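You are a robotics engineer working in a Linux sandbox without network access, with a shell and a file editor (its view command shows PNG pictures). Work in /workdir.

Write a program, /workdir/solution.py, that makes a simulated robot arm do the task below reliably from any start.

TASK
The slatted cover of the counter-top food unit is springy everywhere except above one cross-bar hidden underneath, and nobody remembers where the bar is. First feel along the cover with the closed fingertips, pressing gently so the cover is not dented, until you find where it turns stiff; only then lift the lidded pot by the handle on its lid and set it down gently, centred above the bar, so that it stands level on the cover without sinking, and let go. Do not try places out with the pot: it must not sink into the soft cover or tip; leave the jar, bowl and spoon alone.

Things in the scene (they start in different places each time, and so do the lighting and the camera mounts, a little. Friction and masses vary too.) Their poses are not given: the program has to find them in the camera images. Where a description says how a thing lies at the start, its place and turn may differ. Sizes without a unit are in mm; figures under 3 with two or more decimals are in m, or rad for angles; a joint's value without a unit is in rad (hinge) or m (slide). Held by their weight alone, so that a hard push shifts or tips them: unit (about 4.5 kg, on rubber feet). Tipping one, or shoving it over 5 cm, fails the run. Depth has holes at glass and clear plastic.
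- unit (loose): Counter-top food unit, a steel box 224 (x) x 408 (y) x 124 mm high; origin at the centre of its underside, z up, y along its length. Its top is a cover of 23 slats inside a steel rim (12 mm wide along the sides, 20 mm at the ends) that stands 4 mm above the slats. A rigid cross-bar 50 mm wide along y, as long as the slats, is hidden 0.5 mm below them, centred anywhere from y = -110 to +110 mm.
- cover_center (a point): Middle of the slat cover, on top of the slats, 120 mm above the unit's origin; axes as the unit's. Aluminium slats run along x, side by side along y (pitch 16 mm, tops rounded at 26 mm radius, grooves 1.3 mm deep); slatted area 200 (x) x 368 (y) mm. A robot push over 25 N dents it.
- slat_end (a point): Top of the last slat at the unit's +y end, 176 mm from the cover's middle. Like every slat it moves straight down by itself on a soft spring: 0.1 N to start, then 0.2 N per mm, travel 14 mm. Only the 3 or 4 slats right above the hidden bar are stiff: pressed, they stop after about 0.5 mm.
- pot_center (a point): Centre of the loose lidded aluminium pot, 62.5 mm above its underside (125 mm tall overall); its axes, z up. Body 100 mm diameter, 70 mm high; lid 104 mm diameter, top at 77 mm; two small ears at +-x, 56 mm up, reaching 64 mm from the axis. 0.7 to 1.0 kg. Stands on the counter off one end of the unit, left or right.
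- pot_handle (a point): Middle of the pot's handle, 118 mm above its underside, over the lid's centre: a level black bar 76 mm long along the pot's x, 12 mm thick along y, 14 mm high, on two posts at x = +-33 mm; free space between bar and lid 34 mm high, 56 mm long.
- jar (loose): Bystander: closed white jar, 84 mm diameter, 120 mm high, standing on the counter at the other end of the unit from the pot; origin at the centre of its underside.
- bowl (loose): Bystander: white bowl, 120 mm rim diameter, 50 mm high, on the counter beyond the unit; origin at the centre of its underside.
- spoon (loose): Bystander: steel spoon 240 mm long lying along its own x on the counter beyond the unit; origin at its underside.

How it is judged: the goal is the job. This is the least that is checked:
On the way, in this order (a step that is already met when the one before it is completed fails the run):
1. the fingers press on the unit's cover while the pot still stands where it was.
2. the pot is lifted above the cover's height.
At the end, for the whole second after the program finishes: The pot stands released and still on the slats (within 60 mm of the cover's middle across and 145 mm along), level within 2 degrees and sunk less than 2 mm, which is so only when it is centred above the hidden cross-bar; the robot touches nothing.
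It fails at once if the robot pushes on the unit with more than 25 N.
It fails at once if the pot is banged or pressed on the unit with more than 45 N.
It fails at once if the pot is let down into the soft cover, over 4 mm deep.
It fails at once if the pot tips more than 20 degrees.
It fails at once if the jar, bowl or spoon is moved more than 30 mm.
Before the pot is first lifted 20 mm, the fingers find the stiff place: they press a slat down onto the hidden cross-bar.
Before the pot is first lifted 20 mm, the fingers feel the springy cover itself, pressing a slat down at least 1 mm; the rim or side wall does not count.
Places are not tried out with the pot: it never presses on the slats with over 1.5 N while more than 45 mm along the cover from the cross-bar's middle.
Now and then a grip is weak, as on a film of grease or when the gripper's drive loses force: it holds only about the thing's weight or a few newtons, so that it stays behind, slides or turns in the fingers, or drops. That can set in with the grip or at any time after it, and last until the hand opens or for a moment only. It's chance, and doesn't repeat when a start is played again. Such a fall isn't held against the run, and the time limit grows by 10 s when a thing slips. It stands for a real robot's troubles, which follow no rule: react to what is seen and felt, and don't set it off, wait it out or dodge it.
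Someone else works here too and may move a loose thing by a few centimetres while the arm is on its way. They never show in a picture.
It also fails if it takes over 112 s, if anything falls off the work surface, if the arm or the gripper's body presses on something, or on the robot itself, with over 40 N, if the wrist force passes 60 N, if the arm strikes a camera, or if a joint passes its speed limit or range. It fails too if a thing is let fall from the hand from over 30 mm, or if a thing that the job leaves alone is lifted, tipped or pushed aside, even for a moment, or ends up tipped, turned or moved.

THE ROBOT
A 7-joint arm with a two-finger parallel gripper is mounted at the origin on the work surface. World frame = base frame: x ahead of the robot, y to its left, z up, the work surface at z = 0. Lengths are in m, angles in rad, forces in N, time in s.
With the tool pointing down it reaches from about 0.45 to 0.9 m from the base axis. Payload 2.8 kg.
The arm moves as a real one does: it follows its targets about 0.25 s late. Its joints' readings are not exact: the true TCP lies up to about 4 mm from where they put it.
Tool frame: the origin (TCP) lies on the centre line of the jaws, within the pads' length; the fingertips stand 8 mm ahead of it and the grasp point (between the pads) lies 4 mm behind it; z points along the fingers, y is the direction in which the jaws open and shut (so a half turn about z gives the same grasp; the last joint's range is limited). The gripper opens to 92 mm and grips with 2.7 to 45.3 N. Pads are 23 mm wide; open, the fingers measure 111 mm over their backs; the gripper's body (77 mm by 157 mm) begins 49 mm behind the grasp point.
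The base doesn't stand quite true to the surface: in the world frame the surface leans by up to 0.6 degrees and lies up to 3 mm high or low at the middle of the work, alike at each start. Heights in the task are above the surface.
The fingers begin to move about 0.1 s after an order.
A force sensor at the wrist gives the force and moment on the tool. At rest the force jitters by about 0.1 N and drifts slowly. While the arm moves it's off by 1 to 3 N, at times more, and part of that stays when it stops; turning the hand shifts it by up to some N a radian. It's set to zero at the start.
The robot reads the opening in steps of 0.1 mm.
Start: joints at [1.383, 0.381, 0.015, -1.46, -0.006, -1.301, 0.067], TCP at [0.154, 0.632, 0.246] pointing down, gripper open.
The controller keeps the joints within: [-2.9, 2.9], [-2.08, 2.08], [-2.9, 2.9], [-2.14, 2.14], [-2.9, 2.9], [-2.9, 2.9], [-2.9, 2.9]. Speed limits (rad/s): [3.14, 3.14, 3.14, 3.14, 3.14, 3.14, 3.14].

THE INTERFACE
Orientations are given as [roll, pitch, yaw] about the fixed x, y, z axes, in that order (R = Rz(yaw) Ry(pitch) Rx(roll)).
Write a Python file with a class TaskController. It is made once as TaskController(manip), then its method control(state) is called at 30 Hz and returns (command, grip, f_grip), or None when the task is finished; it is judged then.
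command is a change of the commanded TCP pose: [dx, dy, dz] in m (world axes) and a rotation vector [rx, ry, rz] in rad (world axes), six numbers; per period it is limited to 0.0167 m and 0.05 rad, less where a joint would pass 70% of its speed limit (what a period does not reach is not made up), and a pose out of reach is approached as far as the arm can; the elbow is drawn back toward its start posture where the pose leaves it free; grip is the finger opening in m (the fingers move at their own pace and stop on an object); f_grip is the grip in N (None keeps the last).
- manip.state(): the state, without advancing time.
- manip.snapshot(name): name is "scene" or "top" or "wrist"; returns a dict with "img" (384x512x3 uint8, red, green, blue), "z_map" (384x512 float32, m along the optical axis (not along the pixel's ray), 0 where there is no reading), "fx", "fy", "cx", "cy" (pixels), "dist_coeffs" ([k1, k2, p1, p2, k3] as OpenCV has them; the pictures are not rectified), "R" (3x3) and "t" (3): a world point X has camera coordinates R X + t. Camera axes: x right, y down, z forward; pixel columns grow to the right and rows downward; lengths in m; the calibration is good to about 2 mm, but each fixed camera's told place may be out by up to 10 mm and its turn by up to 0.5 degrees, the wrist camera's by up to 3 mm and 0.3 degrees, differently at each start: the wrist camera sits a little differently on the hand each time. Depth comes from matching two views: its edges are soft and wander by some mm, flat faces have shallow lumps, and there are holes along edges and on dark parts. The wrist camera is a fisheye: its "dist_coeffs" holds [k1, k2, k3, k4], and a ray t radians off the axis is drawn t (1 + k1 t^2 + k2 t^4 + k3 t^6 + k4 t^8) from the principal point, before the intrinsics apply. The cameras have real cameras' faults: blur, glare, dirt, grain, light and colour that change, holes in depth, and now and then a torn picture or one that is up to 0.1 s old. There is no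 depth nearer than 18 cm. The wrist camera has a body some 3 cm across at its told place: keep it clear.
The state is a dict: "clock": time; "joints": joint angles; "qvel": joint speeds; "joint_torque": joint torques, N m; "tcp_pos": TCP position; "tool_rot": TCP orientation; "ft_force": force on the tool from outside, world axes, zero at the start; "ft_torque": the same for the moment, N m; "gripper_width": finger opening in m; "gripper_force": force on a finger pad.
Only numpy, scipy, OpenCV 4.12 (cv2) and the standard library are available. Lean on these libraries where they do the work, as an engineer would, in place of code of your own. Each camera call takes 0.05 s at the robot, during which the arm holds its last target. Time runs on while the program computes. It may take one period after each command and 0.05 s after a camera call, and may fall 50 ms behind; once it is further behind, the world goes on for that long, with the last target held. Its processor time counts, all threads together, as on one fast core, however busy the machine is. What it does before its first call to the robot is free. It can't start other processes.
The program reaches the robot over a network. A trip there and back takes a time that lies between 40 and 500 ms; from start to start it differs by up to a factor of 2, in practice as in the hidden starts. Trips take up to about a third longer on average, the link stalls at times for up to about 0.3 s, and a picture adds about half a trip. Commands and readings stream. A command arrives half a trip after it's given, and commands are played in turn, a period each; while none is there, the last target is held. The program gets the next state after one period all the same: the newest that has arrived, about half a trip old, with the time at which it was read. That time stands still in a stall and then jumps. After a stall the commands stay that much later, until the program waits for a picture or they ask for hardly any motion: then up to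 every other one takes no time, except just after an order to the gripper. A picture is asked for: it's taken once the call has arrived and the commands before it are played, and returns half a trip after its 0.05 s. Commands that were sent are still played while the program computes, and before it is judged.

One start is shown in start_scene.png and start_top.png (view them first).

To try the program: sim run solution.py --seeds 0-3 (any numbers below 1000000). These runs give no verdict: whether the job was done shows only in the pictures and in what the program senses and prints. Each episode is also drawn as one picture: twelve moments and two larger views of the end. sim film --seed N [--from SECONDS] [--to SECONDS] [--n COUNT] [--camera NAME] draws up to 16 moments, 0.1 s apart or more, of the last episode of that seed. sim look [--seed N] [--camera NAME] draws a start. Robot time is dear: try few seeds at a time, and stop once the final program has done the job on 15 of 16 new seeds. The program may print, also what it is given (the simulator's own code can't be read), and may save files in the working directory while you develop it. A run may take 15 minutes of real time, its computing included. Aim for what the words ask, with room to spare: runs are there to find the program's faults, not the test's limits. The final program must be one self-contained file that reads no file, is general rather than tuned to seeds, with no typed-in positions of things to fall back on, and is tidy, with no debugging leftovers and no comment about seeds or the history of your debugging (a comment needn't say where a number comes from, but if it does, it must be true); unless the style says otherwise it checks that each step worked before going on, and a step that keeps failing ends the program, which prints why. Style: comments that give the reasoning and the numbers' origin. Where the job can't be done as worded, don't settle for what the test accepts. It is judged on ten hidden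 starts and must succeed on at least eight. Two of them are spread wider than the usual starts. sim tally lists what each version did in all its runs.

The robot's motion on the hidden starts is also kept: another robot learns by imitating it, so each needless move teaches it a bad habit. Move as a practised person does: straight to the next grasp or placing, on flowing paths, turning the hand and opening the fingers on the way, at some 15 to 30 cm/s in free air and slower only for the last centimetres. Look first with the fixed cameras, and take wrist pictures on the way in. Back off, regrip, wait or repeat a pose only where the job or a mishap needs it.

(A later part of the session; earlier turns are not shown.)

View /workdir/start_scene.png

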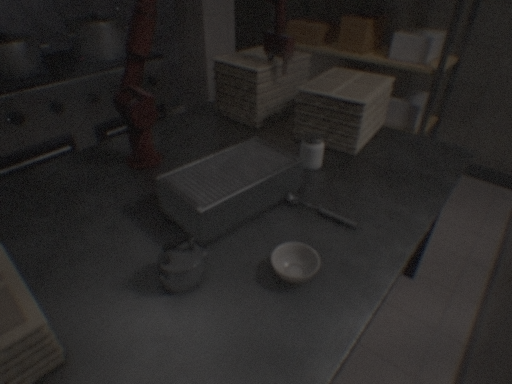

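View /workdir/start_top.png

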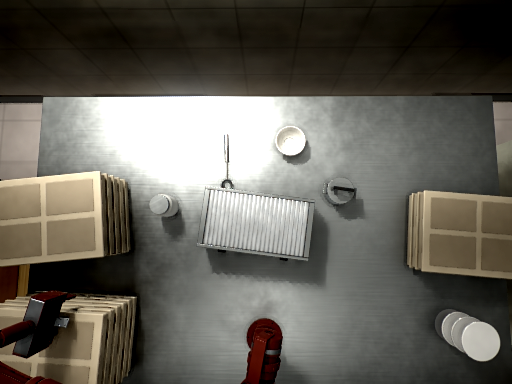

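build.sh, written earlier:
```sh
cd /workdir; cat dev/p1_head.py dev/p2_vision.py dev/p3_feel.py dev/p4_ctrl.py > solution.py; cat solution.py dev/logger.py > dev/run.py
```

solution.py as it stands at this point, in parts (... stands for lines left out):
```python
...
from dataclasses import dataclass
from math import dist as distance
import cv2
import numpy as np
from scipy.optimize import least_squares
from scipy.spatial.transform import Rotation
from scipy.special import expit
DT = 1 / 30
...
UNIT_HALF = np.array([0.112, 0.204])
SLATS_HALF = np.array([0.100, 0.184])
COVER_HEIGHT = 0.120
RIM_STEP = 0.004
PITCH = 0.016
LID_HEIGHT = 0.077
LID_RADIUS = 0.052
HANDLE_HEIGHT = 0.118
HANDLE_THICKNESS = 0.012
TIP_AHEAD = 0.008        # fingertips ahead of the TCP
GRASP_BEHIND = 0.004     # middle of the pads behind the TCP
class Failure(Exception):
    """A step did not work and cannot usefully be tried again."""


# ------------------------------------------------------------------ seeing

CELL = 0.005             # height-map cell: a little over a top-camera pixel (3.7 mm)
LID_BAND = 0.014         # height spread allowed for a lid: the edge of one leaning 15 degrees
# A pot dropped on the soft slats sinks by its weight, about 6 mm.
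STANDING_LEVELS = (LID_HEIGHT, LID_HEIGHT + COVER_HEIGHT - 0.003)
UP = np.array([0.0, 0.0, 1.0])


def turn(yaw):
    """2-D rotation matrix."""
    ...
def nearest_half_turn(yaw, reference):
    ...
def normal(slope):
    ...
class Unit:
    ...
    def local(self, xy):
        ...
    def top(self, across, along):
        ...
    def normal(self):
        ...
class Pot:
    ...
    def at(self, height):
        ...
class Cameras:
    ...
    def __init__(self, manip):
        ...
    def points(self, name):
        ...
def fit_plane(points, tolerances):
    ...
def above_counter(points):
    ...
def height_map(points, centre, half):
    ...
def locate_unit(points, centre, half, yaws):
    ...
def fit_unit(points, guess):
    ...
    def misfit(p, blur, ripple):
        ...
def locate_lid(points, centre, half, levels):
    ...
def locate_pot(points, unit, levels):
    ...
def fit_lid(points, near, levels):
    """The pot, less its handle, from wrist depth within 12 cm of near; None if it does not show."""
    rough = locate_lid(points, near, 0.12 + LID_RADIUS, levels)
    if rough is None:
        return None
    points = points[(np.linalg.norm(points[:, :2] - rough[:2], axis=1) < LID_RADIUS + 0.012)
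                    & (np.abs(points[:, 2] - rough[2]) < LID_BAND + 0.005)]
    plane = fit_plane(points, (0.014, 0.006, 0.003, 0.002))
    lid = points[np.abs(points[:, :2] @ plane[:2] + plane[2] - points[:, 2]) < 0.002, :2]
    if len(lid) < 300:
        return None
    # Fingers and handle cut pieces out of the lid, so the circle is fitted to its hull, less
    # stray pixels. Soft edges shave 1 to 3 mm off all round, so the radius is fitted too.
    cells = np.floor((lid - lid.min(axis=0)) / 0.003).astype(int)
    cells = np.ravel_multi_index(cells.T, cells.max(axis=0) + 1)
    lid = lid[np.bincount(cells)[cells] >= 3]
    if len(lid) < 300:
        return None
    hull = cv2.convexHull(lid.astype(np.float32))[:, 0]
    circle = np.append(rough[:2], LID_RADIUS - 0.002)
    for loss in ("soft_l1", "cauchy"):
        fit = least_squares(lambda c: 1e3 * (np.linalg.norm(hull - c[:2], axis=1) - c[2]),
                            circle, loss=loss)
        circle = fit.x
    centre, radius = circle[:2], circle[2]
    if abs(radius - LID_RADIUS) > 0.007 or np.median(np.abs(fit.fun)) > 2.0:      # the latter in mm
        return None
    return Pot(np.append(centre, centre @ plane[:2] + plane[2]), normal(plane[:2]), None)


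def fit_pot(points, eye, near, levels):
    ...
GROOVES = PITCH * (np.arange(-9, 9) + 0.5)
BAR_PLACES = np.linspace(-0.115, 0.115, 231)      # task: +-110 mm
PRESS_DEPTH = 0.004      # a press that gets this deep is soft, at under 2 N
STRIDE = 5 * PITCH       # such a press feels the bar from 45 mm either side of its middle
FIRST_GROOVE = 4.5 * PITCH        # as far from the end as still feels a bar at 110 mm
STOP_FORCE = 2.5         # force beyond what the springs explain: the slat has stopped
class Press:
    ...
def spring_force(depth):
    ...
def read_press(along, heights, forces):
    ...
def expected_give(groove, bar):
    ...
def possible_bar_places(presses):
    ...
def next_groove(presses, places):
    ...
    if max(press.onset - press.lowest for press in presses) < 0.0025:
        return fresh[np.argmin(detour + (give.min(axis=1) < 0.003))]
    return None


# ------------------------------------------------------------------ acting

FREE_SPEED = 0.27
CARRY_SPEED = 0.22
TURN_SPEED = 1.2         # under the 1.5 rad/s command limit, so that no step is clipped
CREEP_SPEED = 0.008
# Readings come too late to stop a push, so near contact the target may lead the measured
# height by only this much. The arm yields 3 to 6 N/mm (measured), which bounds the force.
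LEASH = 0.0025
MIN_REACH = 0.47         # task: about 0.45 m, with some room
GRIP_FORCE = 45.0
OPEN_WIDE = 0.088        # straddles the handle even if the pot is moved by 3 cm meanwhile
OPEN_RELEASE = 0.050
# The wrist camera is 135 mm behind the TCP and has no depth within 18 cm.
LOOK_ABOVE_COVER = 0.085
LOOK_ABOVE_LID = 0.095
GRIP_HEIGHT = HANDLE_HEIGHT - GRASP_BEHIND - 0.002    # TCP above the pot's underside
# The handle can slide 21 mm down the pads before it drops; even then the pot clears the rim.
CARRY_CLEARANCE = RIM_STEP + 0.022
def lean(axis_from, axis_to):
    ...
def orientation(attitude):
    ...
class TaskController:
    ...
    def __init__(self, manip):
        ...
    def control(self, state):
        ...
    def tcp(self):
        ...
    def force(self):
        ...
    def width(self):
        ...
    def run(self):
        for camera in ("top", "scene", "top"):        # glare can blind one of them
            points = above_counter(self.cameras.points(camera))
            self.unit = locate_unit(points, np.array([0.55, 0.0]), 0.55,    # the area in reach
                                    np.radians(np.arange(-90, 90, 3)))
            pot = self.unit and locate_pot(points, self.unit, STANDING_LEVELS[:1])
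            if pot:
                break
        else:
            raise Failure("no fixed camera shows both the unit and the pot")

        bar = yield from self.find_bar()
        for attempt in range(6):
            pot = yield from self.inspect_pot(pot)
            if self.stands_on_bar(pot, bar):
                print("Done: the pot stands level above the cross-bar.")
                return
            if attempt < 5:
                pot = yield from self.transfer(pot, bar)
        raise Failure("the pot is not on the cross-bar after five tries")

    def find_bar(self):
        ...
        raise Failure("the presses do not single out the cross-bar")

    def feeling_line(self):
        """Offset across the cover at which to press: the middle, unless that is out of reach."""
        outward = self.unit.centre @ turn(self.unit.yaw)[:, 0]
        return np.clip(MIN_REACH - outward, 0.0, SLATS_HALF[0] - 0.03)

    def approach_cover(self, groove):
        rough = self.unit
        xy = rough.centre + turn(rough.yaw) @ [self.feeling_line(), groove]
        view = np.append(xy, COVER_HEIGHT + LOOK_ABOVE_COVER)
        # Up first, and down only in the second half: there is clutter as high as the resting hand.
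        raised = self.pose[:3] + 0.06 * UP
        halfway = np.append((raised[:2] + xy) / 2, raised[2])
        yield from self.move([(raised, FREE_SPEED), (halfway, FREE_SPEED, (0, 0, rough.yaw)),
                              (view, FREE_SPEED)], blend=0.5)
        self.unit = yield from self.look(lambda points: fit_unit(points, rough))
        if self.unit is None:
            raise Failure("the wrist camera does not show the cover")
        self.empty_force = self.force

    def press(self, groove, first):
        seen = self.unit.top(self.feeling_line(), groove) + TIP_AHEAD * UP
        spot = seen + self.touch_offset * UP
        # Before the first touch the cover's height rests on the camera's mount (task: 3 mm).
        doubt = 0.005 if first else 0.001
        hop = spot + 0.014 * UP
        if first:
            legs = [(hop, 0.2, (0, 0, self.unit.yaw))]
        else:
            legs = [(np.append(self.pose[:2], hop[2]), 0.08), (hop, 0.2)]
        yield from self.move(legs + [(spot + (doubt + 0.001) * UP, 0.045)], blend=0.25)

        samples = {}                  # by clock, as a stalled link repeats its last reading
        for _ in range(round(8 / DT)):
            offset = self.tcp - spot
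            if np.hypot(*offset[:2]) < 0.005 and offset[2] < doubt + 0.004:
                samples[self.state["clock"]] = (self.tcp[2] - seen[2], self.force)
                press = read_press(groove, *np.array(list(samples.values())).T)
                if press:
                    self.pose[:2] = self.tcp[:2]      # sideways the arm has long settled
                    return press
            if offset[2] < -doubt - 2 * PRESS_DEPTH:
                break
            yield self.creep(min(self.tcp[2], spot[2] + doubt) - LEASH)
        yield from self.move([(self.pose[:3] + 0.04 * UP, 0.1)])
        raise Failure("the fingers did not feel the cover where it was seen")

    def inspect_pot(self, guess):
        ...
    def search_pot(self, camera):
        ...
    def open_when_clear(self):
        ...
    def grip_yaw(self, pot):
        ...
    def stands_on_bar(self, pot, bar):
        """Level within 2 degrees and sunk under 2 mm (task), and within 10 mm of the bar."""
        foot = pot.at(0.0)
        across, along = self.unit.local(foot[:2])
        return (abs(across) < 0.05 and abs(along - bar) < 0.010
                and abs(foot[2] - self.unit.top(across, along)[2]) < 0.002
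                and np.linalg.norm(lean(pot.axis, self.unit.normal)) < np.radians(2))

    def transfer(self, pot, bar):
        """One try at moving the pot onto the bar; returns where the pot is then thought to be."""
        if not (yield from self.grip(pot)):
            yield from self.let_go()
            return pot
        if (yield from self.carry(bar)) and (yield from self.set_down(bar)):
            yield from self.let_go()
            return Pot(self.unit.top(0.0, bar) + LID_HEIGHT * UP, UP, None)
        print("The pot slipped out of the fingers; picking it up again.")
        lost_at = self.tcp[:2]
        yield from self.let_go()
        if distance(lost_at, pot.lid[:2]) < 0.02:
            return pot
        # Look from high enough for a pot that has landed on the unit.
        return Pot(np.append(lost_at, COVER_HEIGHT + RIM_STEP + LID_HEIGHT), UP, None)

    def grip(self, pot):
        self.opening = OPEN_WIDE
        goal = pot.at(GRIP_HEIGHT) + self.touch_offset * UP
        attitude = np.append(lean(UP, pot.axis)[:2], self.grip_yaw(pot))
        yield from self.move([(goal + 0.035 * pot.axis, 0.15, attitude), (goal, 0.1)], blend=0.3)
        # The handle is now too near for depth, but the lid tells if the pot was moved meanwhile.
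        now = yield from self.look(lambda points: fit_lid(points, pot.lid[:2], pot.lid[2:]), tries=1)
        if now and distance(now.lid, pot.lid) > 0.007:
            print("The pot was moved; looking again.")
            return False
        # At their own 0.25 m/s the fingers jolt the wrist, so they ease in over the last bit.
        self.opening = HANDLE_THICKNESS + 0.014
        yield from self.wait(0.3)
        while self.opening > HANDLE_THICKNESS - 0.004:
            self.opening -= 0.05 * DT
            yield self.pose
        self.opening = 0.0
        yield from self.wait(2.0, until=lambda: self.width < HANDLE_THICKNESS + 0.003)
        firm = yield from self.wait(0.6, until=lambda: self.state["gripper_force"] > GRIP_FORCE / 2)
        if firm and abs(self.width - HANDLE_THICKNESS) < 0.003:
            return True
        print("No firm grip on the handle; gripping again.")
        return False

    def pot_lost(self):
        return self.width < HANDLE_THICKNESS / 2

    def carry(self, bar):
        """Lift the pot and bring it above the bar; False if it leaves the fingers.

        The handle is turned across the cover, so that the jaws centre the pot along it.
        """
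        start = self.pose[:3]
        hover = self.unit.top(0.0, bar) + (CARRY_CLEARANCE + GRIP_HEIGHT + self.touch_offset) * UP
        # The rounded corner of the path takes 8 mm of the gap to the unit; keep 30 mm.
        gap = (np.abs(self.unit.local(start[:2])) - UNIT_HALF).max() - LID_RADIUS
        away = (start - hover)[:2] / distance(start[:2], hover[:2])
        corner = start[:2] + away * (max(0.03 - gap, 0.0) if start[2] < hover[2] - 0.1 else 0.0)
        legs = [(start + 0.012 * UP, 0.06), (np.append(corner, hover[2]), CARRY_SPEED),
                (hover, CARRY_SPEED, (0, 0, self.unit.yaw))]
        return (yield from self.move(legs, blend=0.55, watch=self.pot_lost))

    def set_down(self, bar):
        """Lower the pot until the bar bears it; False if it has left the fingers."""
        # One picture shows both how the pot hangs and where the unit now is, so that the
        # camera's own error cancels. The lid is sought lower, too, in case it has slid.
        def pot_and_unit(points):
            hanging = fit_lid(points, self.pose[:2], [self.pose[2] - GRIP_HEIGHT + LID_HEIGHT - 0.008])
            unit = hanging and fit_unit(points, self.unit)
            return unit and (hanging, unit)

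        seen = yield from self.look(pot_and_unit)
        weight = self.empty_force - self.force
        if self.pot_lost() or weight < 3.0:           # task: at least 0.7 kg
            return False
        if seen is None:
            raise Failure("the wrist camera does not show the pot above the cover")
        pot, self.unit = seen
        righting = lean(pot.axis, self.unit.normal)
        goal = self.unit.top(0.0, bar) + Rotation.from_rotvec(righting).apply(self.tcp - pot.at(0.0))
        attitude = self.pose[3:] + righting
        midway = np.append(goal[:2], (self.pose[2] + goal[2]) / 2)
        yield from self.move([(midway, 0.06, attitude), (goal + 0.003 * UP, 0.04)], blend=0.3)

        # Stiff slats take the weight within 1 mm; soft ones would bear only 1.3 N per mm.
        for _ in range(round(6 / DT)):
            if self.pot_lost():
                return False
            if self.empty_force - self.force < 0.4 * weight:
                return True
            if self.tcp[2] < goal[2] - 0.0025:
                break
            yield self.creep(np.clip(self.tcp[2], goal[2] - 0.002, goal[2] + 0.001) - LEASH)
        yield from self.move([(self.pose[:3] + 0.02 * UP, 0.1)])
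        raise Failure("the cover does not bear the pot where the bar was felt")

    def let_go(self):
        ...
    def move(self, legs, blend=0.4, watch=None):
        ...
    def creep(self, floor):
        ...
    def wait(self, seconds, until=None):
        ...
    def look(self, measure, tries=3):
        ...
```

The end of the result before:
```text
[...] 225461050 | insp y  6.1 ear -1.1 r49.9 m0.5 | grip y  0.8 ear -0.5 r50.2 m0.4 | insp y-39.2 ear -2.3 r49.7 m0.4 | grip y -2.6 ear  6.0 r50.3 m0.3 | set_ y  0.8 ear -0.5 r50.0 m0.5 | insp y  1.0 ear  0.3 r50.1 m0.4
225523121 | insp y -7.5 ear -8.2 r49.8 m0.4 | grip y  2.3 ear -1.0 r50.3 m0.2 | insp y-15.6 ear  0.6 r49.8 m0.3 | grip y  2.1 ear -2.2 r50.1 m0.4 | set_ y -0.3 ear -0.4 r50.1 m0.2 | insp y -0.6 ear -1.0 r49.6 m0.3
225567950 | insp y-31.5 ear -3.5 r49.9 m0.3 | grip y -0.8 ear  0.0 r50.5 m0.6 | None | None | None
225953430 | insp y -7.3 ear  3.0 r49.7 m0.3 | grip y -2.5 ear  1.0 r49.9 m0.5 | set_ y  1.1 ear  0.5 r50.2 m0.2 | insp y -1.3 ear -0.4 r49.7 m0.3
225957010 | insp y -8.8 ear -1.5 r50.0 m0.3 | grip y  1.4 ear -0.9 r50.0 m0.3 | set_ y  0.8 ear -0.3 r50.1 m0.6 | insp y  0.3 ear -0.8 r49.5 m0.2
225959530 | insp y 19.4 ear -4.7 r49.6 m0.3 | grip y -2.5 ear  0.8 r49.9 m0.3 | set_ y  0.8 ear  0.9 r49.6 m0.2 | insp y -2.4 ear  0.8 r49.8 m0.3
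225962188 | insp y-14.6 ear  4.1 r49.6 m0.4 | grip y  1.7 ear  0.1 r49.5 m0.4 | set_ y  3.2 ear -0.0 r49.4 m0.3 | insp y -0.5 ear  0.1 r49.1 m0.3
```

```bash
cd /workdir; python3 - <<'E'
def rep(s,a,b):
    assert a in s,a
    return s.replace(a,b)
s=open('dev/p4_ctrl.py').read()
i=s.index("        for attempt in range(6):"); j=s.index("        raise Failure(\"the pot is not on")
s=s[:i]+'''        pot = yield from self.inspect_pot(pot)
        for _ in range(5):
            expected = yield from self.transfer(pot, bar)
            pot = yield from self.inspect_pot(expected)
            if self.stands_on_bar(pot, bar):
                return
'''+s[j:]
i=s.index("        return (abs(across) < 0.05"); j=s.index("    def transfer")
s=s[:i]+'''        sunk = self.unit.top(across, along)[2] - foot[2]
        tilt = np.degrees(np.linalg.norm(lean(pot.axis, self.unit.normal)))
        if abs(across) > 0.05 or abs(along - bar) > 0.010 or abs(sunk) > 0.002 or tilt > 2.0:
            return False
        print(f"Done: the pot stands {1e3 * abs(along - bar):.1f} mm from the bar's middle, "
              f"sunk {1e3 * sunk:.1f} mm and tilted {tilt:.1f} degrees.")
        return True

'''+s[j:]
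s=rep(s,'''        now = yield from self.look(lambda points: fit_lid(points, pot.lid[:2], pot.lid[2:]), tries=1)
''','''        now = yield from self.look(lambda points: fit_lid(points, pot.lid[:2], [pot.lid[2]]), 1)
''')
i=s.index("        # The rounded corner of the path"); j=s.index("        legs = [(start + 0.012")
s=s[:i]+'''        # The path's rounded corner takes about 1 cm of the gap to the unit's end: keep 3 cm.
        along = self.unit.local(start[:2])[1]
        gap = abs(along) - UNIT_HALF[1] - LID_RADIUS
        room = np.clip(0.03 - gap, 0.0, 0.03) if start[2] < hover[2] - 0.1 else 0.0
        corner = start[:2] + np.sign(along) * room * turn(self.unit.yaw)[:, 1]
'''+s[j:]
i=s.index("        # One picture shows both"); j=s.index("        attitude = self.pose[3:] + righting")
s=s[:i]+'''        as_gripped = self.pose[:3] + (LID_HEIGHT - GRIP_HEIGHT - self.touch_offset) * UP

        # One picture shows both how the pot hangs and where the unit now is, so that the
        # camera's own error cancels. The lid is sought lower, too, in case it has slid.
        def pot_and_unit(points):
            hanging = fit_lid(points, as_gripped[:2], [as_gripped[2] - 0.008])
            unit = hanging and fit_unit(points, self.unit)
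            return unit and (hanging, unit)

        seen = yield from self.look(pot_and_unit)
        weight = self.empty_force - self.force
        if self.pot_lost() or weight < 3.0:           # task: at least 0.7 kg
            return False
        if seen is None:
            print("No clear picture of the pot above the cover; going by where the bar was felt.")
        pot, self.unit = seen or (Pot(as_gripped, UP, None), self.unit)
        righting = lean(pot.axis, self.unit.normal)
        foot_to_hand = Rotation.from_rotvec(righting).apply(self.tcp - pot.at(0.0))
        goal = self.unit.top(0.0, bar) + foot_to_hand
'''+s[j:]
s=rep(s,"        yield from self.move([(midway, 0.06","        yield from self.move([(midway, 0.06") 
s=rep(s,'''        return self.width < HANDLE_THICKNESS / 2
''','''        """The fingers have closed on nothing; unlike the force, this cannot mislead in motion."""
        return self.width < HANDLE_THICKNESS / 2
''')
s=rep(s,'''    def press(self, groove, first):
''','''    def press(self, groove, first):
        """Hop to a groove and press it until it stops or has shown itself soft."""
''')
s=rep(s,'''    def grip(self, pot):
''','''    def grip(self, pot):
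        """Close the fingers across the handle; False if that gives no firm hold."""
''')
s=rep(s,'''    def approach_cover(self, groove):
''','''    def approach_cover(self, groove):
        """Bring the hand above the first groove and measure the unit from there."""
''')
s=rep(s,"FREE_SPEED = 0.27\n","FREE_SPEED = 0.27        # task: 15 to 30 cm/s in free air\n")
s=rep(s,"GRIP_FORCE = 45.0\n","GRIP_FORCE = 45.0        # the pot's 10 N hang on the pads' friction alone\n")
open('dev/p4_ctrl.py','w').write(s)
s=open('dev/p2_vision.py').read()
s=rep(s,"by its weight, about 6 mm","by its weight, about 5 mm")
s=rep(s,'''> 2.0:      # the latter in mm''','''> 2.0:    # misfit in mm''')
open('dev/p2_vision.py','w').write(s)
E
sh dev/build.sh; awk 'length>100' solution.py; python3 -m pyflakes solution.py 2>/dev/null; sed -n '1,/^# -* acting/p' solution.py; sim run solution.py --seeds 100-103
```

```text
"""Find the hidden cross-bar of a slatted cover by touch, then stand a pot on it.

1. The top camera finds the unit and the pot; a wrist picture on the way in
   refines the unit well enough to aim at single grooves between slats.
2. The closed fingertips press grooves: in strides along the cover until one is
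   stiff, then halving what is left until the stiff slats are known.
3. The pot is picked up by its handle, carried over those slats, lowered until
   they bear its weight and let go. A last picture confirms that it stands level.

Units are m, rad, N and s. "Task" in a comment means the task description.
"""
from dataclasses import dataclass
from math import dist as distance

import cv2
import numpy as np
from scipy.optimize import least_squares
from scipy.spatial.transform import Rotation
from scipy.special import expit

DT = 1 / 30

# Sizes from the task.
UNIT_HALF = np.array([0.112, 0.204])
SLATS_HALF = np.array([0.100, 0.184])
COVER_HEIGHT = 0.120
RIM_STEP = 0.004
PITCH = 0.016
LID_HEIGHT = 0.077
LID_RADIUS = 0.052
HANDLE_HEIGHT = 0.118
HANDLE_THICKNESS = 0.012
TIP_AHEAD = 0.008        # fingertips ahead of the TCP
GRASP_BEHIND = 0.004     # middle of the pads behind the TCP


class Failure(Exception):
    """A step did not work and cannot usefully be tried again."""


# ------------------------------------------------------------------ seeing

CELL = 0.005             # height-map cell: a little over a top-camera pixel (3.7 mm)
LID_BAND = 0.014         # height spread allowed for a lid: the edge of one leaning 15 degrees
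# A pot dropped on the soft slats sinks by its weight, about 5 mm.
STANDING_LEVELS = (LID_HEIGHT, LID_HEIGHT + COVER_HEIGHT - 0.003)
UP = np.array([0.0, 0.0, 1.0])


def turn(yaw):
    """2-D rotation matrix."""
    c, s = np.cos(yaw), np.sin(yaw)
    return np.array([[c, -s], [s, c]])


def nearest_half_turn(yaw, reference):
    """The angle equal to yaw modulo 180 degrees that lies nearest to reference."""
    return reference + (yaw - reference + np.pi / 2) % np.pi - np.pi / 2


def normal(slope):
    """Upward unit normal of a plane with this (dz/dx, dz/dy)."""
    return np.append(-slope, 1.0) / np.sqrt(1.0 + slope @ slope)


@dataclass
class Unit:
    centre: np.ndarray                # x, y
    yaw: float
    plane: np.ndarray | None = None   # slat tops: z = plane . (across, along, 1)

    def local(self, xy):
        return (xy - self.centre) @ turn(self.yaw)

    def top(self, across, along):
        """World point on top of the slats."""
        return np.append(self.centre + turn(self.yaw) @ [across, along],
                         self.plane @ [across, along, 1.0])

    @property
    def normal(self):
        return normal(turn(self.yaw) @ self.plane[:2])


@dataclass
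class Pot:
    lid: np.ndarray                   # centre of the lid's top
    axis: np.ndarray                  # unit vector up through the pot
    yaw: float | None                 # direction of the handle

    def at(self, height):
        """Point on the axis, this far above the underside."""
        return self.lid + (height - LID_HEIGHT) * self.axis


class Cameras:
    """Turns depth pictures into world points."""

    def __init__(self, manip):
        self.manip = manip
        self.rays = {}
        self.eye = None               # where the last picture was taken from

    def points(self, name):
        shot = self.manip.snapshot(name)
        depth = shot["z_map"]
        if name not in self.rays:
            rows, cols = np.indices(depth.shape, dtype=np.float32)
            pixels = np.dstack([cols, rows]).reshape(-1, 1, 2)
            matrix = np.array([[shot["fx"], 0, shot["cx"]], [0, shot["fy"], shot["cy"]], [0, 0, 1]])
            model = cv2.fisheye if name == "wrist" else cv2
            flat = model.undistortPoints(pixels, matrix, np.asarray(shot["dist_coeffs"], float))
            self.rays[name] = np.c_[flat.reshape(-1, 2), np.ones(len(flat), np.float32)]
        self.eye = -shot["t"] @ shot["R"]
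        depth = depth.ravel()
        seen = depth > 0
        return (self.rays[name][seen] * depth[seen, None] - shot["t"]) @ shot["R"]


def fit_plane(points, tolerances):
    """z = plane . (x, y, 1), refitted to the points within each tolerance in turn."""
    basis = np.c_[points[:, :2], np.ones(len(points))]
    plane = np.array([0.0, 0.0, np.median(points[:, 2])])
    for tolerance in tolerances:
        near = np.abs(basis @ plane - points[:, 2]) < tolerance
        plane = np.linalg.lstsq(basis[near], points[near, 2], rcond=None)[0]
    return plane


def above_counter(points):
    """Refer a fixed camera's heights to the counter it sees, as its told pose is 1-2 cm out."""
    reach = np.hypot(points[:, 0], points[:, 1])
    counter = points[(np.abs(points[:, 2]) < 0.04) & (reach < 0.9)][::5]
    plane = fit_plane(counter, (0.03, 0.012, 0.008))
    return points - np.outer(points[:, :2] @ plane[:2] + plane[2], UP)


def height_map(points, centre, half):
    """Highest point per cell of a square about centre; rows are x, unseen cells -inf."""
    n = int(half / CELL)
    index = np.rint((points[:, :2] - centre) / CELL).astype(int) + n
    inside = ((index >= 0) & (index <= 2 * n)).all(axis=1)
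    heights = np.full((2 * n + 1, 2 * n + 1), -np.inf, np.float32)
    np.maximum.at(heights, tuple(index[inside].T), points[inside, 2].astype(np.float32))
    return heights


def locate_unit(points, centre, half, yaws):
    """Best place for a unit-sized rectangle at cover height with nothing as high around it."""
    heights = height_map(points, centre, half)
    level = (np.abs(heights - COVER_HEIGHT - RIM_STEP / 2) < 0.015).astype(np.float32)
    n = len(level) // 2
    inner = 2 * np.rint(UNIT_HALF[::-1] / CELL).astype(int) + 1
    best = (0.0, None)
    for yaw in yaws:
        warp = cv2.getRotationMatrix2D((n, n), -np.degrees(yaw), 1.0)
        turned = cv2.warpAffine(level, warp, level.shape)
        within, with_margin = (cv2.boxFilter(turned, -1, tuple(map(int, size)), normalize=False,
                                             borderType=cv2.BORDER_CONSTANT)
                               for size in (inner, inner + 12))
        _, score, _, (col, row) = cv2.minMaxLoc(within - 2 * (with_margin - within))
        if score > best[0]:
            best = (score, Unit(centre + turn(yaw) @ [row - n, col - n] * CELL, yaw))
    # The hand and the pot may hide up to half of the cover.
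    return best[1] if best[0] > 0.4 * inner.prod() else None


def fit_unit(points, guess):
    """Fit the rim's step and the slats' ripple to wrist depth; None if they do not show."""
    points = points[np.abs(points[:, 2] - COVER_HEIGHT) < 0.02]
    unit = locate_unit(points, guess.centre, 0.32, guess.yaw + np.radians(np.linspace(-15, 15, 21)))
    if unit is None:
        return None
    points = points[(np.abs(unit.local(points[:, :2])) < UNIT_HALF + 0.004).all(axis=1)]
    local = np.c_[unit.local(points[:, :2]), points[:, 2]]
    plane = fit_plane(local[(np.abs(local[:, :2]) < SLATS_HALF - 0.01).all(axis=1)], (0.01, 0.002))
    # Soft edges smear the outline downwards: drop what lies below the slats.
    points = points[local[:, 2] > local[:, :2] @ plane[:2] + plane[2] - 0.002]
    points = points[::max(len(points) // 6000, 1)]

    def misfit(p, blur, ripple):
        xy = Unit(p[:2], p[2]).local(points[:, :2])
        rim = expit((np.abs(xy) - SLATS_HALF).max(axis=1) / blur)
        slats = ripple * (np.cos(2 * np.pi * xy[:, 1] / PITCH) - 1)
        return 1e3 * (xy @ p[3:5] + p[5] + rim * RIM_STEP + (1 - rim) * slats - points[:, 2])

    # The rim first, so that the ripple (0.8 mm deep in the pictures) locks onto the right slat.
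    p = np.r_[unit.centre, unit.yaw, plane]
    for blur, ripple in ((0.003, 0.0), (0.001, 0.0004)):
        fit = least_squares(misfit, p, args=(blur, ripple), loss="soft_l1", max_nfev=12)
        p = fit.x
    if np.percentile(np.abs(fit.fun), 85) > 2.2:      # mm; about 1.1 in a sound picture
        return None
    return Unit(p[:2], p[2], p[3:])


def locate_lid(points, centre, half, levels):
    """Rough centre (x, y, z) of a lid-sized disc at one of the given heights, or None."""
    heights = height_map(points, centre, half)
    n = len(heights) // 2
    size = 2 * round(LID_RADIUS / CELL) + 1
    disc = cv2.getStructuringElement(cv2.MORPH_ELLIPSE, (size, size)).astype(np.float32)
    best = (0.3, None)                # handle, fingers and holes may hide over half of the lid
    for level in levels:
        band = (np.abs(heights - level) < LID_BAND).astype(np.float32)
        filled = cv2.filter2D(band, -1, disc / disc.sum(), borderType=cv2.BORDER_CONSTANT)
        _, score, _, (col, row) = cv2.minMaxLoc(filled)
        if score > best[0]:
            best = (score, np.append(centre + np.array([row - n, col - n]) * CELL, level))
    return best[1]


def locate_pot(points, unit, levels):
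    """The pot as a fixed camera shows it; the handle's direction is None if it does not show."""
    lid = locate_lid(points, unit.centre, 0.65, levels)
    if lid is None:
        return None
    near = points[np.linalg.norm(points[:, :2] - lid[:2], axis=1) < LID_RADIUS]
    bar = near[np.abs(near[:, 2] - lid[2] - 0.040) < 0.022]     # blurred: it reads low
    if len(bar) < 8:
        return Pot(lid, UP, None)
    dx, dy = cv2.fitLine(bar[:, :2].astype(np.float32), cv2.DIST_L2, 0, 0.01, 0.01)[:2, 0]
    return Pot(lid, UP, float(np.arctan2(dy, dx)))


def fit_lid(points, near, levels):
    """The pot, less its handle, from wrist depth within 12 cm of near; None if it does not show."""
    rough = locate_lid(points, near, 0.12 + LID_RADIUS, levels)
    if rough is None:
        return None
    points = points[(np.linalg.norm(points[:, :2] - rough[:2], axis=1) < LID_RADIUS + 0.012)
                    & (np.abs(points[:, 2] - rough[2]) < LID_BAND + 0.005)]
    plane = fit_plane(points, (0.014, 0.006, 0.003, 0.002))
    lid = points[np.abs(points[:, :2] @ plane[:2] + plane[2] - points[:, 2]) < 0.002, :2]
    if len(lid) < 300:
        return None
    # Fingers and handle cut pieces out of the lid, so the circle is fitted to its hull, less
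    # stray pixels. Soft edges shave 1 to 3 mm off all round, so the radius is fitted too.
    cells = np.floor((lid - lid.min(axis=0)) / 0.003).astype(int)
    cells = np.ravel_multi_index(cells.T, cells.max(axis=0) + 1)
    lid = lid[np.bincount(cells)[cells] >= 3]
    if len(lid) < 300:
        return None
    hull = cv2.convexHull(lid.astype(np.float32))[:, 0]
    circle = np.append(rough[:2], LID_RADIUS - 0.002)
    for loss in ("soft_l1", "cauchy"):
        fit = least_squares(lambda c: 1e3 * (np.linalg.norm(hull - c[:2], axis=1) - c[2]),
                            circle, loss=loss)
        circle = fit.x
    centre, radius = circle[:2], circle[2]
    if abs(radius - LID_RADIUS) > 0.007 or np.median(np.abs(fit.fun)) > 2.0:    # misfit in mm
        return None
    return Pot(np.append(centre, centre @ plane[:2] + plane[2]), normal(plane[:2]), None)


def fit_pot(points, eye, near, levels):
    """As fit_lid, with the handle's direction.

    The black handle may give no depth, but it always hides what is under it: it lies along
    the line that the fewest lines of sight from the camera at eye pass through.
    """
    pot = fit_lid(points, near, levels)
    if pot is None:
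        return None
    handle = pot.at(HANDLE_HEIGHT)
    sight = points[points[:, 2] < handle[2] - 0.025] - eye
    crossing = eye[:2] + sight[:, :2] * (handle[2] - eye[2]) / sight[:, 2:] - handle[:2]
    crossing = crossing[np.linalg.norm(crossing, axis=1) < 0.034]     # out to the posts
    yaws = np.radians(np.arange(-90, 90))
    aside = crossing @ [-np.sin(yaws), np.cos(yaws)]
    passing = np.exp(-0.5 * (aside / (HANDLE_THICKNESS / 3)) ** 2).sum(axis=0)
    pot.yaw = yaws[np.argmin(passing)]
    return pot if passing.min() < 0.6 * np.median(passing) else None


# ------------------------------------------------------------------ feeling

# The closed fingertips are 13 mm wide (wrist pictures), so on a groove they rest on two slats.
GROOVES = PITCH * (np.arange(-9, 9) + 0.5)
BAR_PLACES = np.linspace(-0.115, 0.115, 231)      # task: +-110 mm
PRESS_DEPTH = 0.004      # a press that gets this deep is soft, at under 2 N
STRIDE = 5 * PITCH       # such a press feels the bar from 45 mm either side of its middle
FIRST_GROOVE = 4.5 * PITCH        # as far from the end as still feels a bar at 110 mm
STOP_FORCE = 2.5         # force beyond what the springs explain: the slat has stopped


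@dataclass
class Press:
    """Heights are the fingertips', above the cover as the wrist camera saw it."""
    along: float
    onset: float                      # where the force began to rise
    lowest: float
    stopped: bool


def spring_force(depth):
    """Two soft slats, each 0.1 N to start and 0.2 N/mm (task)."""
    return np.where(depth > 0, 2 * (0.1 + 200 * depth), 0.0)


def read_press(along, heights, forces):
    """The outcome of a press from its samples so far, or None while it is undecided.

    The force sensor's zero wanders, so it is fitted anew with each press's point of contact.
    """
    lowest = heights[-1]
    before_stop = heights > lowest + 0.0004       # a stop builds its force within 0.4 mm
    heights, recent, forces = heights[before_stop], forces[-2:].mean(), forces[before_stop]
    onsets = lowest + np.arange(0.0004, 0.007, 0.0001)
    onsets = onsets[(heights > onsets[:, None]).sum(axis=1) >= 5]     # enough to give the zero
    if not len(onsets):
        return None
    rest = forces - spring_force(onsets[:, None] - heights)
    best = np.argmin(rest.var(axis=1))
    onset = onsets[best]
    stopped = recent - rest[best].mean() - spring_force(onset - lowest) > STOP_FORCE
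    if stopped or onset - lowest > PRESS_DEPTH:
        return Press(along, onset, lowest, bool(stopped))
    return None


def expected_give(groove, bar):
    """How far a groove can be pressed with the bar centred at bar.

    0.5 mm above the 50 mm bar (task). A slat just past its edge was measured to stop lower,
    as a circle of the slats' 26 mm radius resting on that edge would.
    """
    radius = 0.026
    past_edge = np.clip(np.abs(groove - bar) - PITCH / 2 - 0.025, 0.0, radius)
    return 0.0005 + radius - np.sqrt(radius**2 - past_edge**2)


def possible_bar_places(presses):
    """The bar positions that explain all presses (within 3 sigma of the best); may be empty."""
    onset_sigma, stop_sigma = 0.00045, 0.0003     # a little over the measured scatter
    misfit = np.zeros_like(BAR_PLACES)
    surface, weights = [], []
    for press in presses:
        give = expected_give(press.along, BAR_PLACES)
        if press.stopped:
            surface += [press.lowest + give, np.full_like(give, press.onset)]
            weights += [stop_sigma**-2, onset_sigma**-2]
        else:
            misfit += (np.maximum(press.onset - press.lowest - give, 0.0) / onset_sigma) ** 2
    if surface:                       # stops lie close together, so they share one surface height
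        misfit += np.dot(weights, (surface - np.average(surface, axis=0, weights=weights)) ** 2)
    return BAR_PLACES[misfit < min(misfit.min() + 9, 30)]


def next_groove(presses, places):
    """The groove to press next, or None once the bar is found and has been felt directly."""
    pressed = np.array([press.along for press in presses])
    if not any(press.stopped for press in presses):
        onward = pressed[-1] - np.sign(pressed[0]) * STRIDE
        return GROOVES[np.argmin(np.abs(GROOVES - onward))]
    fresh = GROOVES[~np.isin(GROOVES, pressed)]
    # Share of the places that each groove would be expected to leave in doubt.
    give = np.minimum(expected_give(fresh[:, None], places), PRESS_DEPTH)
    doubt = (np.abs(give[:, :, None] - give[:, None, :]) < 0.001).mean(axis=(1, 2))
    detour = 0.5 * np.abs(fresh - pressed[-1])    # among equally telling grooves, the nearest
    if np.ptp(places) > 0.010 and doubt.min() < 0.95:
        return fresh[np.argmin(doubt + detour)]
    # The answer should not rest on the bar's edges alone: feel it squarely, and feel it end.
    if np.abs(pressed[:, None] - places).max(axis=1).min() > 0.030:
        return fresh[np.argmin(np.abs(fresh - places.mean()))]
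    if max(press.onset - press.lowest for press in presses) < 0.0025:
        return fresh[np.argmin(detour + (give.min(axis=1) < 0.003))]
    return None


# ------------------------------------------------------------------ acting
seed 100: ran (26.1 s, 0.92 s of it while the program computed)
  peaks (forces smoothed over 0.04 s; joint_speed as a share of its limit): {'wrist_N': 10.86, 'joint_speed': 0.45}
  printed:
    Cross-bar at -49 mm (+-3) along the cover, after 3 presses.
    Done: the pot stands 0.8 mm from the bar's middle, sunk 0.2 mm and tilted 0.1 degrees.
seed 101: ran (32.23 s, 0.53 s of it while the program computed)
  peaks (forces smoothed over 0.04 s; joint_speed as a share of its limit): {'wrist_N': 12.07, 'joint_speed': 0.24}
  printed:
    Cross-bar at -5 mm (+-2) along the cover, after 5 presses.
    Done: the pot stands 1.1 mm from the bar's middle, sunk 0.4 mm and tilted 0.1 degrees.
seed 102: ran (27.24 s, 0.86 s of it while the program computed)
  peaks (forces smoothed over 0.04 s; joint_speed as a share of its limit): {'wrist_N': 13.34, 'joint_speed': 0.25}; upsets: ['pot was moved 26 mm at 15.4 s']
  printed:
    Cross-bar at +107 mm (+-6) along the cover, after 4 presses.
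    Done: the pot stands 0.2 mm from the bar's middle, sunk 0.2 mm and tilted 0.1 degrees.
seed 103: ran (36.4 s, 0.81 s of it while the program computed)
  peaks (forces smoothed over 0.04 s; joint_speed as a share of its limit): {'wrist_N': 10.98, 'joint_speed': 0.23}; upsets: ['pot was moved 18 mm at 24.7 s']
  printed:
    Cross-bar at -88 mm (+-4) along the cover, after 6 presses.
    Done: the pot stands 1.2 mm from the bar's middle, sunk 0.4 mm and tilted 0.1 degrees.
seed 100 drawn, picture: /workdir/pics/film_24_100.png
seed 101 drawn, picture: /workdir/pics/film_24_101.png
seed 102 drawn, picture: /workdir/pics/film_24_102.png
seed 103 drawn, picture: /workdir/pics/film_24_103.png
4 run
```

```bash
cd /workdir; md5sum solution.py; sim run solution.py --seeds 104-109 | grep -v drawn
```

```text
6b3cfd8ad5cc4017449bf51945776d7f  solution.py
seed 104: ran (28.78 s, 0.28 s of it while the program computed)
  peaks (forces smoothed over 0.04 s; joint_speed as a share of its limit): {'wrist_N': 11.21, 'joint_speed': 0.29}
  printed:
    Cross-bar at -27 mm (+-1) along the cover, after 4 presses.
    Done: the pot stands 1.3 mm from the bar's middle, sunk 0.6 mm and tilted 0.1 degrees.
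seed 105: ran (33.18 s, 0.27 s of it while the program computed)
  peaks (forces smoothed over 0.04 s; joint_speed as a share of its limit): {'wrist_N': 10.21, 'joint_speed': 0.24}; upsets: ['pot was moved 29 mm at 21.9 s']
  printed:
    Cross-bar at -63 mm (+-2) along the cover, after 6 presses.
    Done: the pot stands 1.5 mm from the bar's middle, sunk 0.3 mm and tilted 0.1 degrees.
seed 106: ran (31.92 s, 0.25 s of it while the program computed)
  peaks (forces smoothed over 0.04 s; joint_speed as a share of its limit): {'wrist_N': 10.06, 'joint_speed': 0.27}
  printed:
    Cross-bar at -67 mm (+-2) along the cover, after 5 presses.
    Done: the pot stands 1.7 mm from the bar's middle, sunk 0.6 mm and tilted 0.1 degrees.
seed 107: ran (32.57 s, 0.27 s of it while the program computed)
  peaks (forces smoothed over 0.04 s; joint_speed as a share of its limit): {'wrist_N': 13.39, 'joint_speed': 0.21}
  printed:
    Cross-bar at -93 mm (+-2) along the cover, after 6 presses.
    Done: the pot stands 0.7 mm from the bar's middle, sunk 0.5 mm and tilted 0.0 degrees.
seed 108: ran (27.9 s, 0.12 s of it while the program computed)
  peaks (forces smoothed over 0.04 s; joint_speed as a share of its limit): {'wrist_N': 11.39, 'joint_speed': 0.21}; upsets: ['pot was moved 27 mm at 7.3 s']
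  printed:
    Cross-bar at +97 mm (+-2) along the cover, after 5 presses.
    Done: the pot stands 0.8 mm from the bar's middle, sunk 0.6 mm and tilted 0.1 degrees.
seed 109: ran (26.44 s, 0.12 s of it while the program computed)
  peaks (forces smoothed over 0.04 s; joint_speed as a share of its limit): {'wrist_N': 13.82, 'joint_speed': 0.49}
  printed:
    Cross-bar at +48 mm (+-4) along the cover, after 4 presses.
    Done: the pot stands 1.6 mm from the bar's middle, sunk 0.3 mm and tilted 0.1 degrees.
6 run
```

```bash
cd /workdir; sim run solution.py --seeds 110-115 | grep -v drawn; python3 - <<'E'
import cv2,glob,numpy as np
ims=[]
for s in range(100,116):
    f=sorted(glob.glob('/workdir/pics/film_*_%d.png'%s))[-1]; im=cv2.imread(f)
    a=cv2.resize(im[470:640,960:1150],(300,270),interpolation=cv2.INTER_CUBIC); b=cv2.resize(im[760:1000,170:430],(290,270))
    c=np.hstack([a,b]); cv2.putText(c,str(s),(4,18),0,.6,(0,255,255),2); ims.append(c)
cv2.imwrite('/workdir/dev/a.png',np.vstack([np.hstack(ims[i:i+4]) for i in range(0,16,4)]))
E
```

View /workdir/dev/a.png

```text
seed 110: ran (28.86 s, 0.47 s of it while the program computed)
  peaks (forces smoothed over 0.04 s; joint_speed as a share of its limit): {'wrist_N': 12.76, 'joint_speed': 0.23}
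  printed:
    Cross-bar at -29 mm (+-2) along the cover, after 4 presses.
    Done: the pot stands 0.3 mm from the bar's middle, sunk 0.6 mm and tilted 0.1 degrees.
seed 111: ran (35.65 s, 0.35 s of it while the program computed)
  peaks (forces smoothed over 0.04 s; joint_speed as a share of its limit): {'wrist_N': 13.55, 'joint_speed': 0.3}
  printed:
    Cross-bar at -88 mm (+-3) along the cover, after 6 presses.
    Done: the pot stands 0.9 mm from the bar's middle, sunk 0.3 mm and tilted 0.1 degrees.
seed 112: ran (27.72 s, 0.44 s of it while the program computed)
  peaks (forces smoothed over 0.04 s; joint_speed as a share of its limit): {'wrist_N': 9.75, 'joint_speed': 0.19}
  printed:
    Cross-bar at +78 mm (+-3) along the cover, after 3 presses.
    Done: the pot stands 0.4 mm from the bar's middle, sunk 0.9 mm and tilted 0.0 degrees.
seed 113: ran (26.1 s, 0.48 s of it while the program computed)
  peaks (forces smoothed over 0.04 s; joint_speed as a share of its limit): {'wrist_N': 8.63, 'joint_speed': 0.21}
  printed:
    Cross-bar at +111 mm (+-4) along the cover, after 4 presses.
    Done: the pot stands 2.5 mm from the bar's middle, sunk 0.2 mm and tilted 0.0 degrees.
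seed 114: ran (27.57 s, 0.23 s of it while the program computed)
  peaks (forces smoothed over 0.04 s; joint_speed as a share of its limit): {'wrist_N': 12.05, 'joint_speed': 0.28}
  printed:
    Cross-bar at +32 mm (+-2) along the cover, after 4 presses.
    Done: the pot stands 3.2 mm from the bar's middle, sunk 0.4 mm and tilted 0.1 degrees.
seed 115: ran (22.47 s, 0.22 s of it while the program computed)
  peaks (forces smoothed over 0.04 s; joint_speed as a share of its limit): {'wrist_N': 14.29, 'joint_speed': 0.25}
  printed:
    Cross-bar at +92 mm (+-2) along the cover, after 3 presses.
    Done: the pot stands 1.4 mm from the bar's middle, sunk 0.5 mm and tilted 0.1 degrees.
6 run
```

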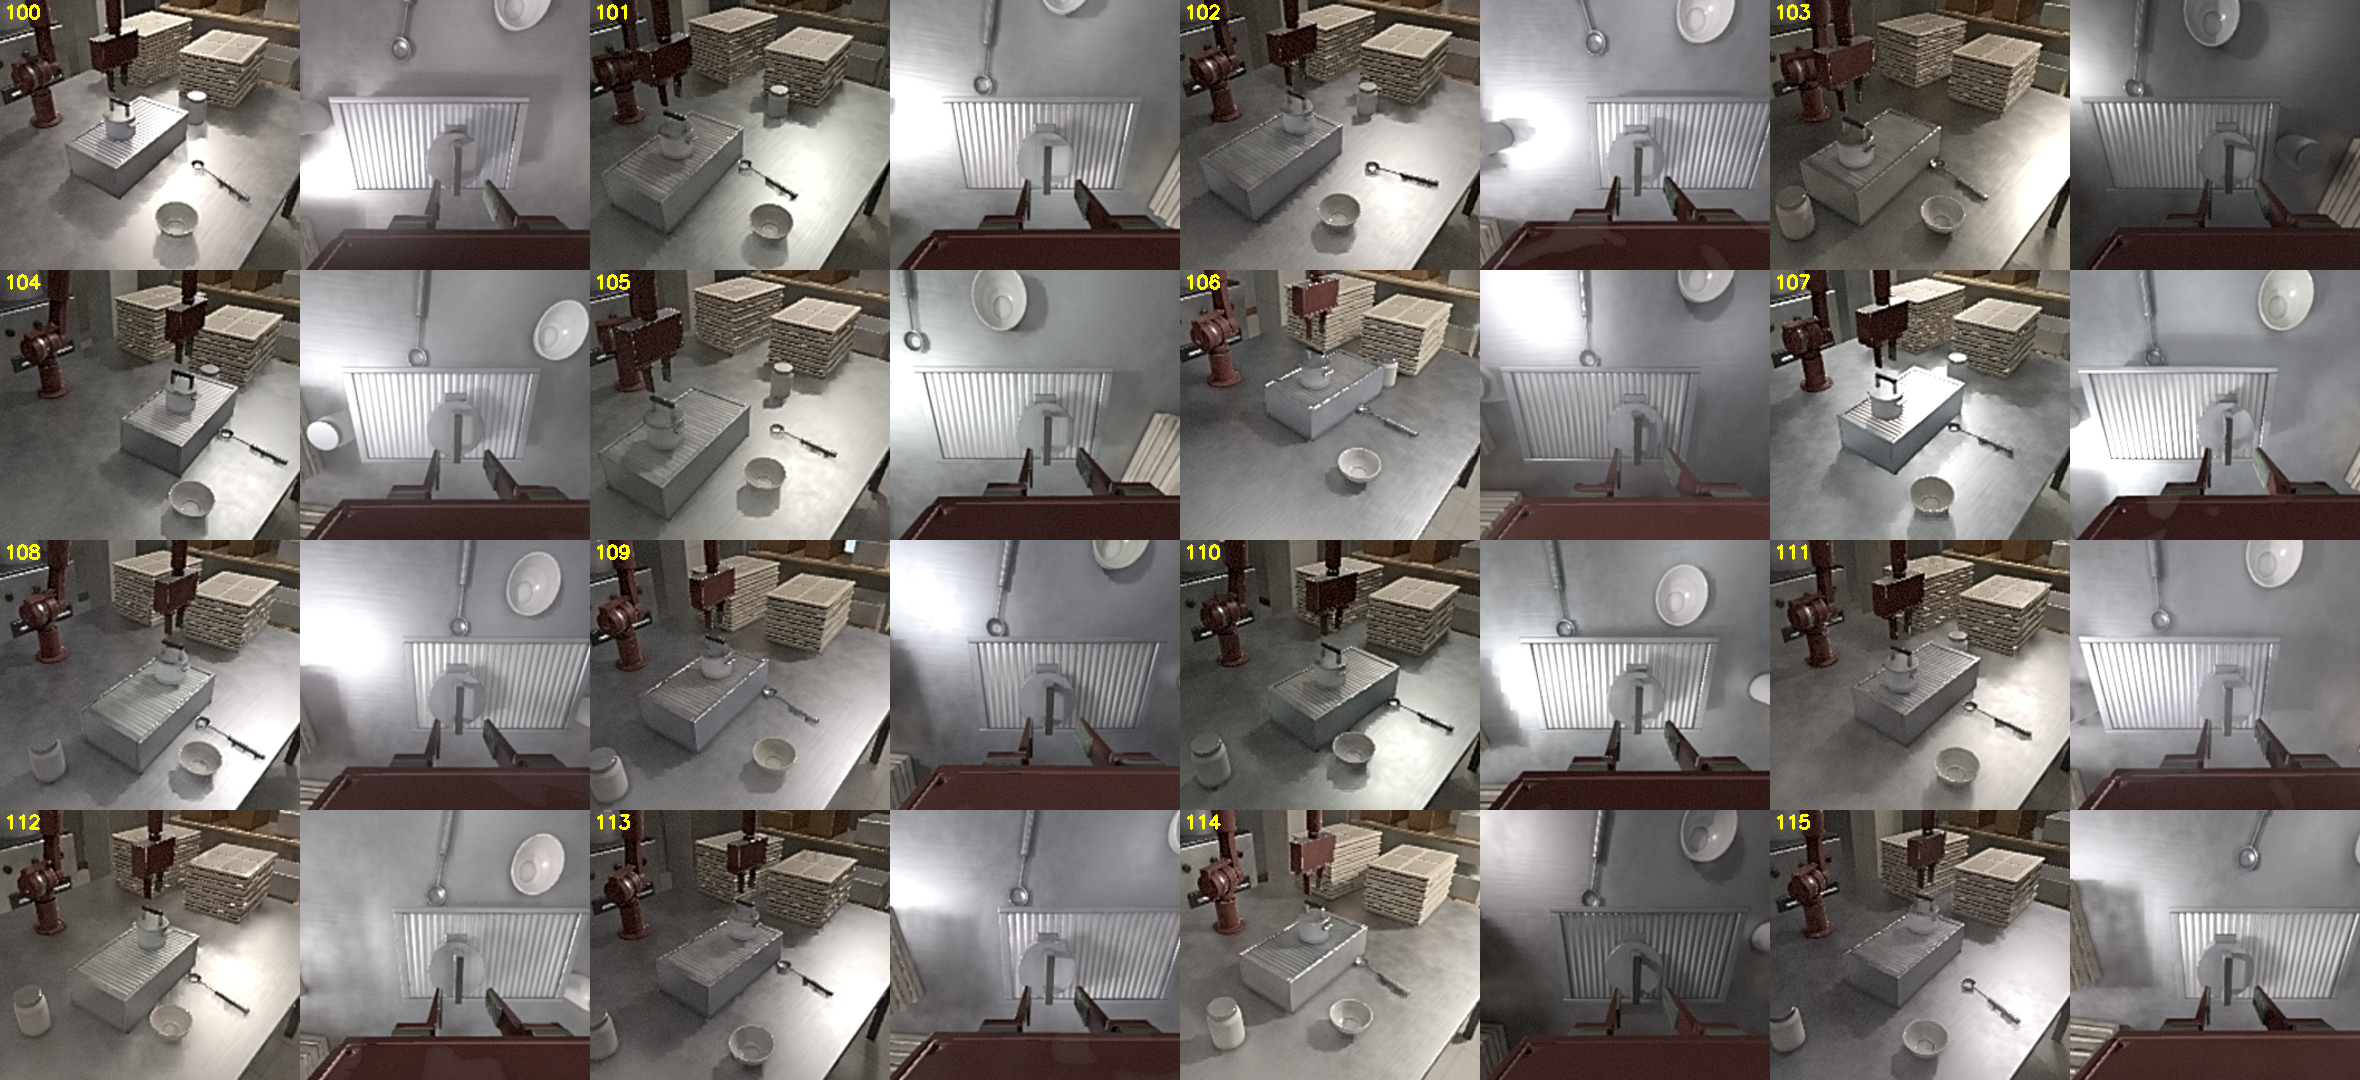

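```bash
cd /workdir; md5sum solution.py; sim tally; grep -n -i "seed\|debug\|pickle\|open(" solution.py; wc -l solution.py
```

```text
6b3cfd8ad5cc4017449bf51945776d7f  solution.py
version 1, dev/grab.py: 6 runs, on seeds 0-5; peak wrist force 0 N, highest fall 0 mm, largest shift of a thing to be left alone 0 mm
version 2, dev/exp1.py: 1 runs, on seeds 2; peak wrist force 13 N, highest fall 0 mm, largest shift of a thing to be left alone 0 mm
version 3, dev/exp2.py: 1 runs, on seeds 2; peak wrist force 32 N, highest fall 0 mm, largest shift of a thing to be left alone 0 mm
version 4, dev/run.py: 4 runs, on seeds 10-13; peak wrist force 16 N, highest fall 0 mm, largest shift of a thing to be left alone 0 mm
version 5, dev/slipA.py: 1 runs, on seeds 20; peak wrist force 11 N, highest fall 0 mm, largest shift of a thing to be left alone 0 mm
version 6, dev/slipB.py: 1 runs, on seeds 21; peak wrist force 12 N, highest fall 61 mm, largest shift of a thing to be left alone 0 mm
version 7, dev/slipC.py: 1 runs, on seeds 10; peak wrist force 10 N, highest fall 11 mm, largest shift of a thing to be left alone 0 mm
version 8, dev/slipD.py: 1 runs, on seeds 23; peak wrist force 13 N, highest fall 26 mm, largest shift of a thing to be left alone 0 mm
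version 9, dev/run.py: 4 runs, on seeds 30-33; peak wrist force 13 N, highest fall 0 mm, largest shift of a thing to be left alone 0 mm
version 10, solution.py as it stands: 16 runs, on seeds 100-115; peak wrist force 14 N, highest fall 0 mm, largest shift of a thing to be left alone 0 mm
736 solution.py
```

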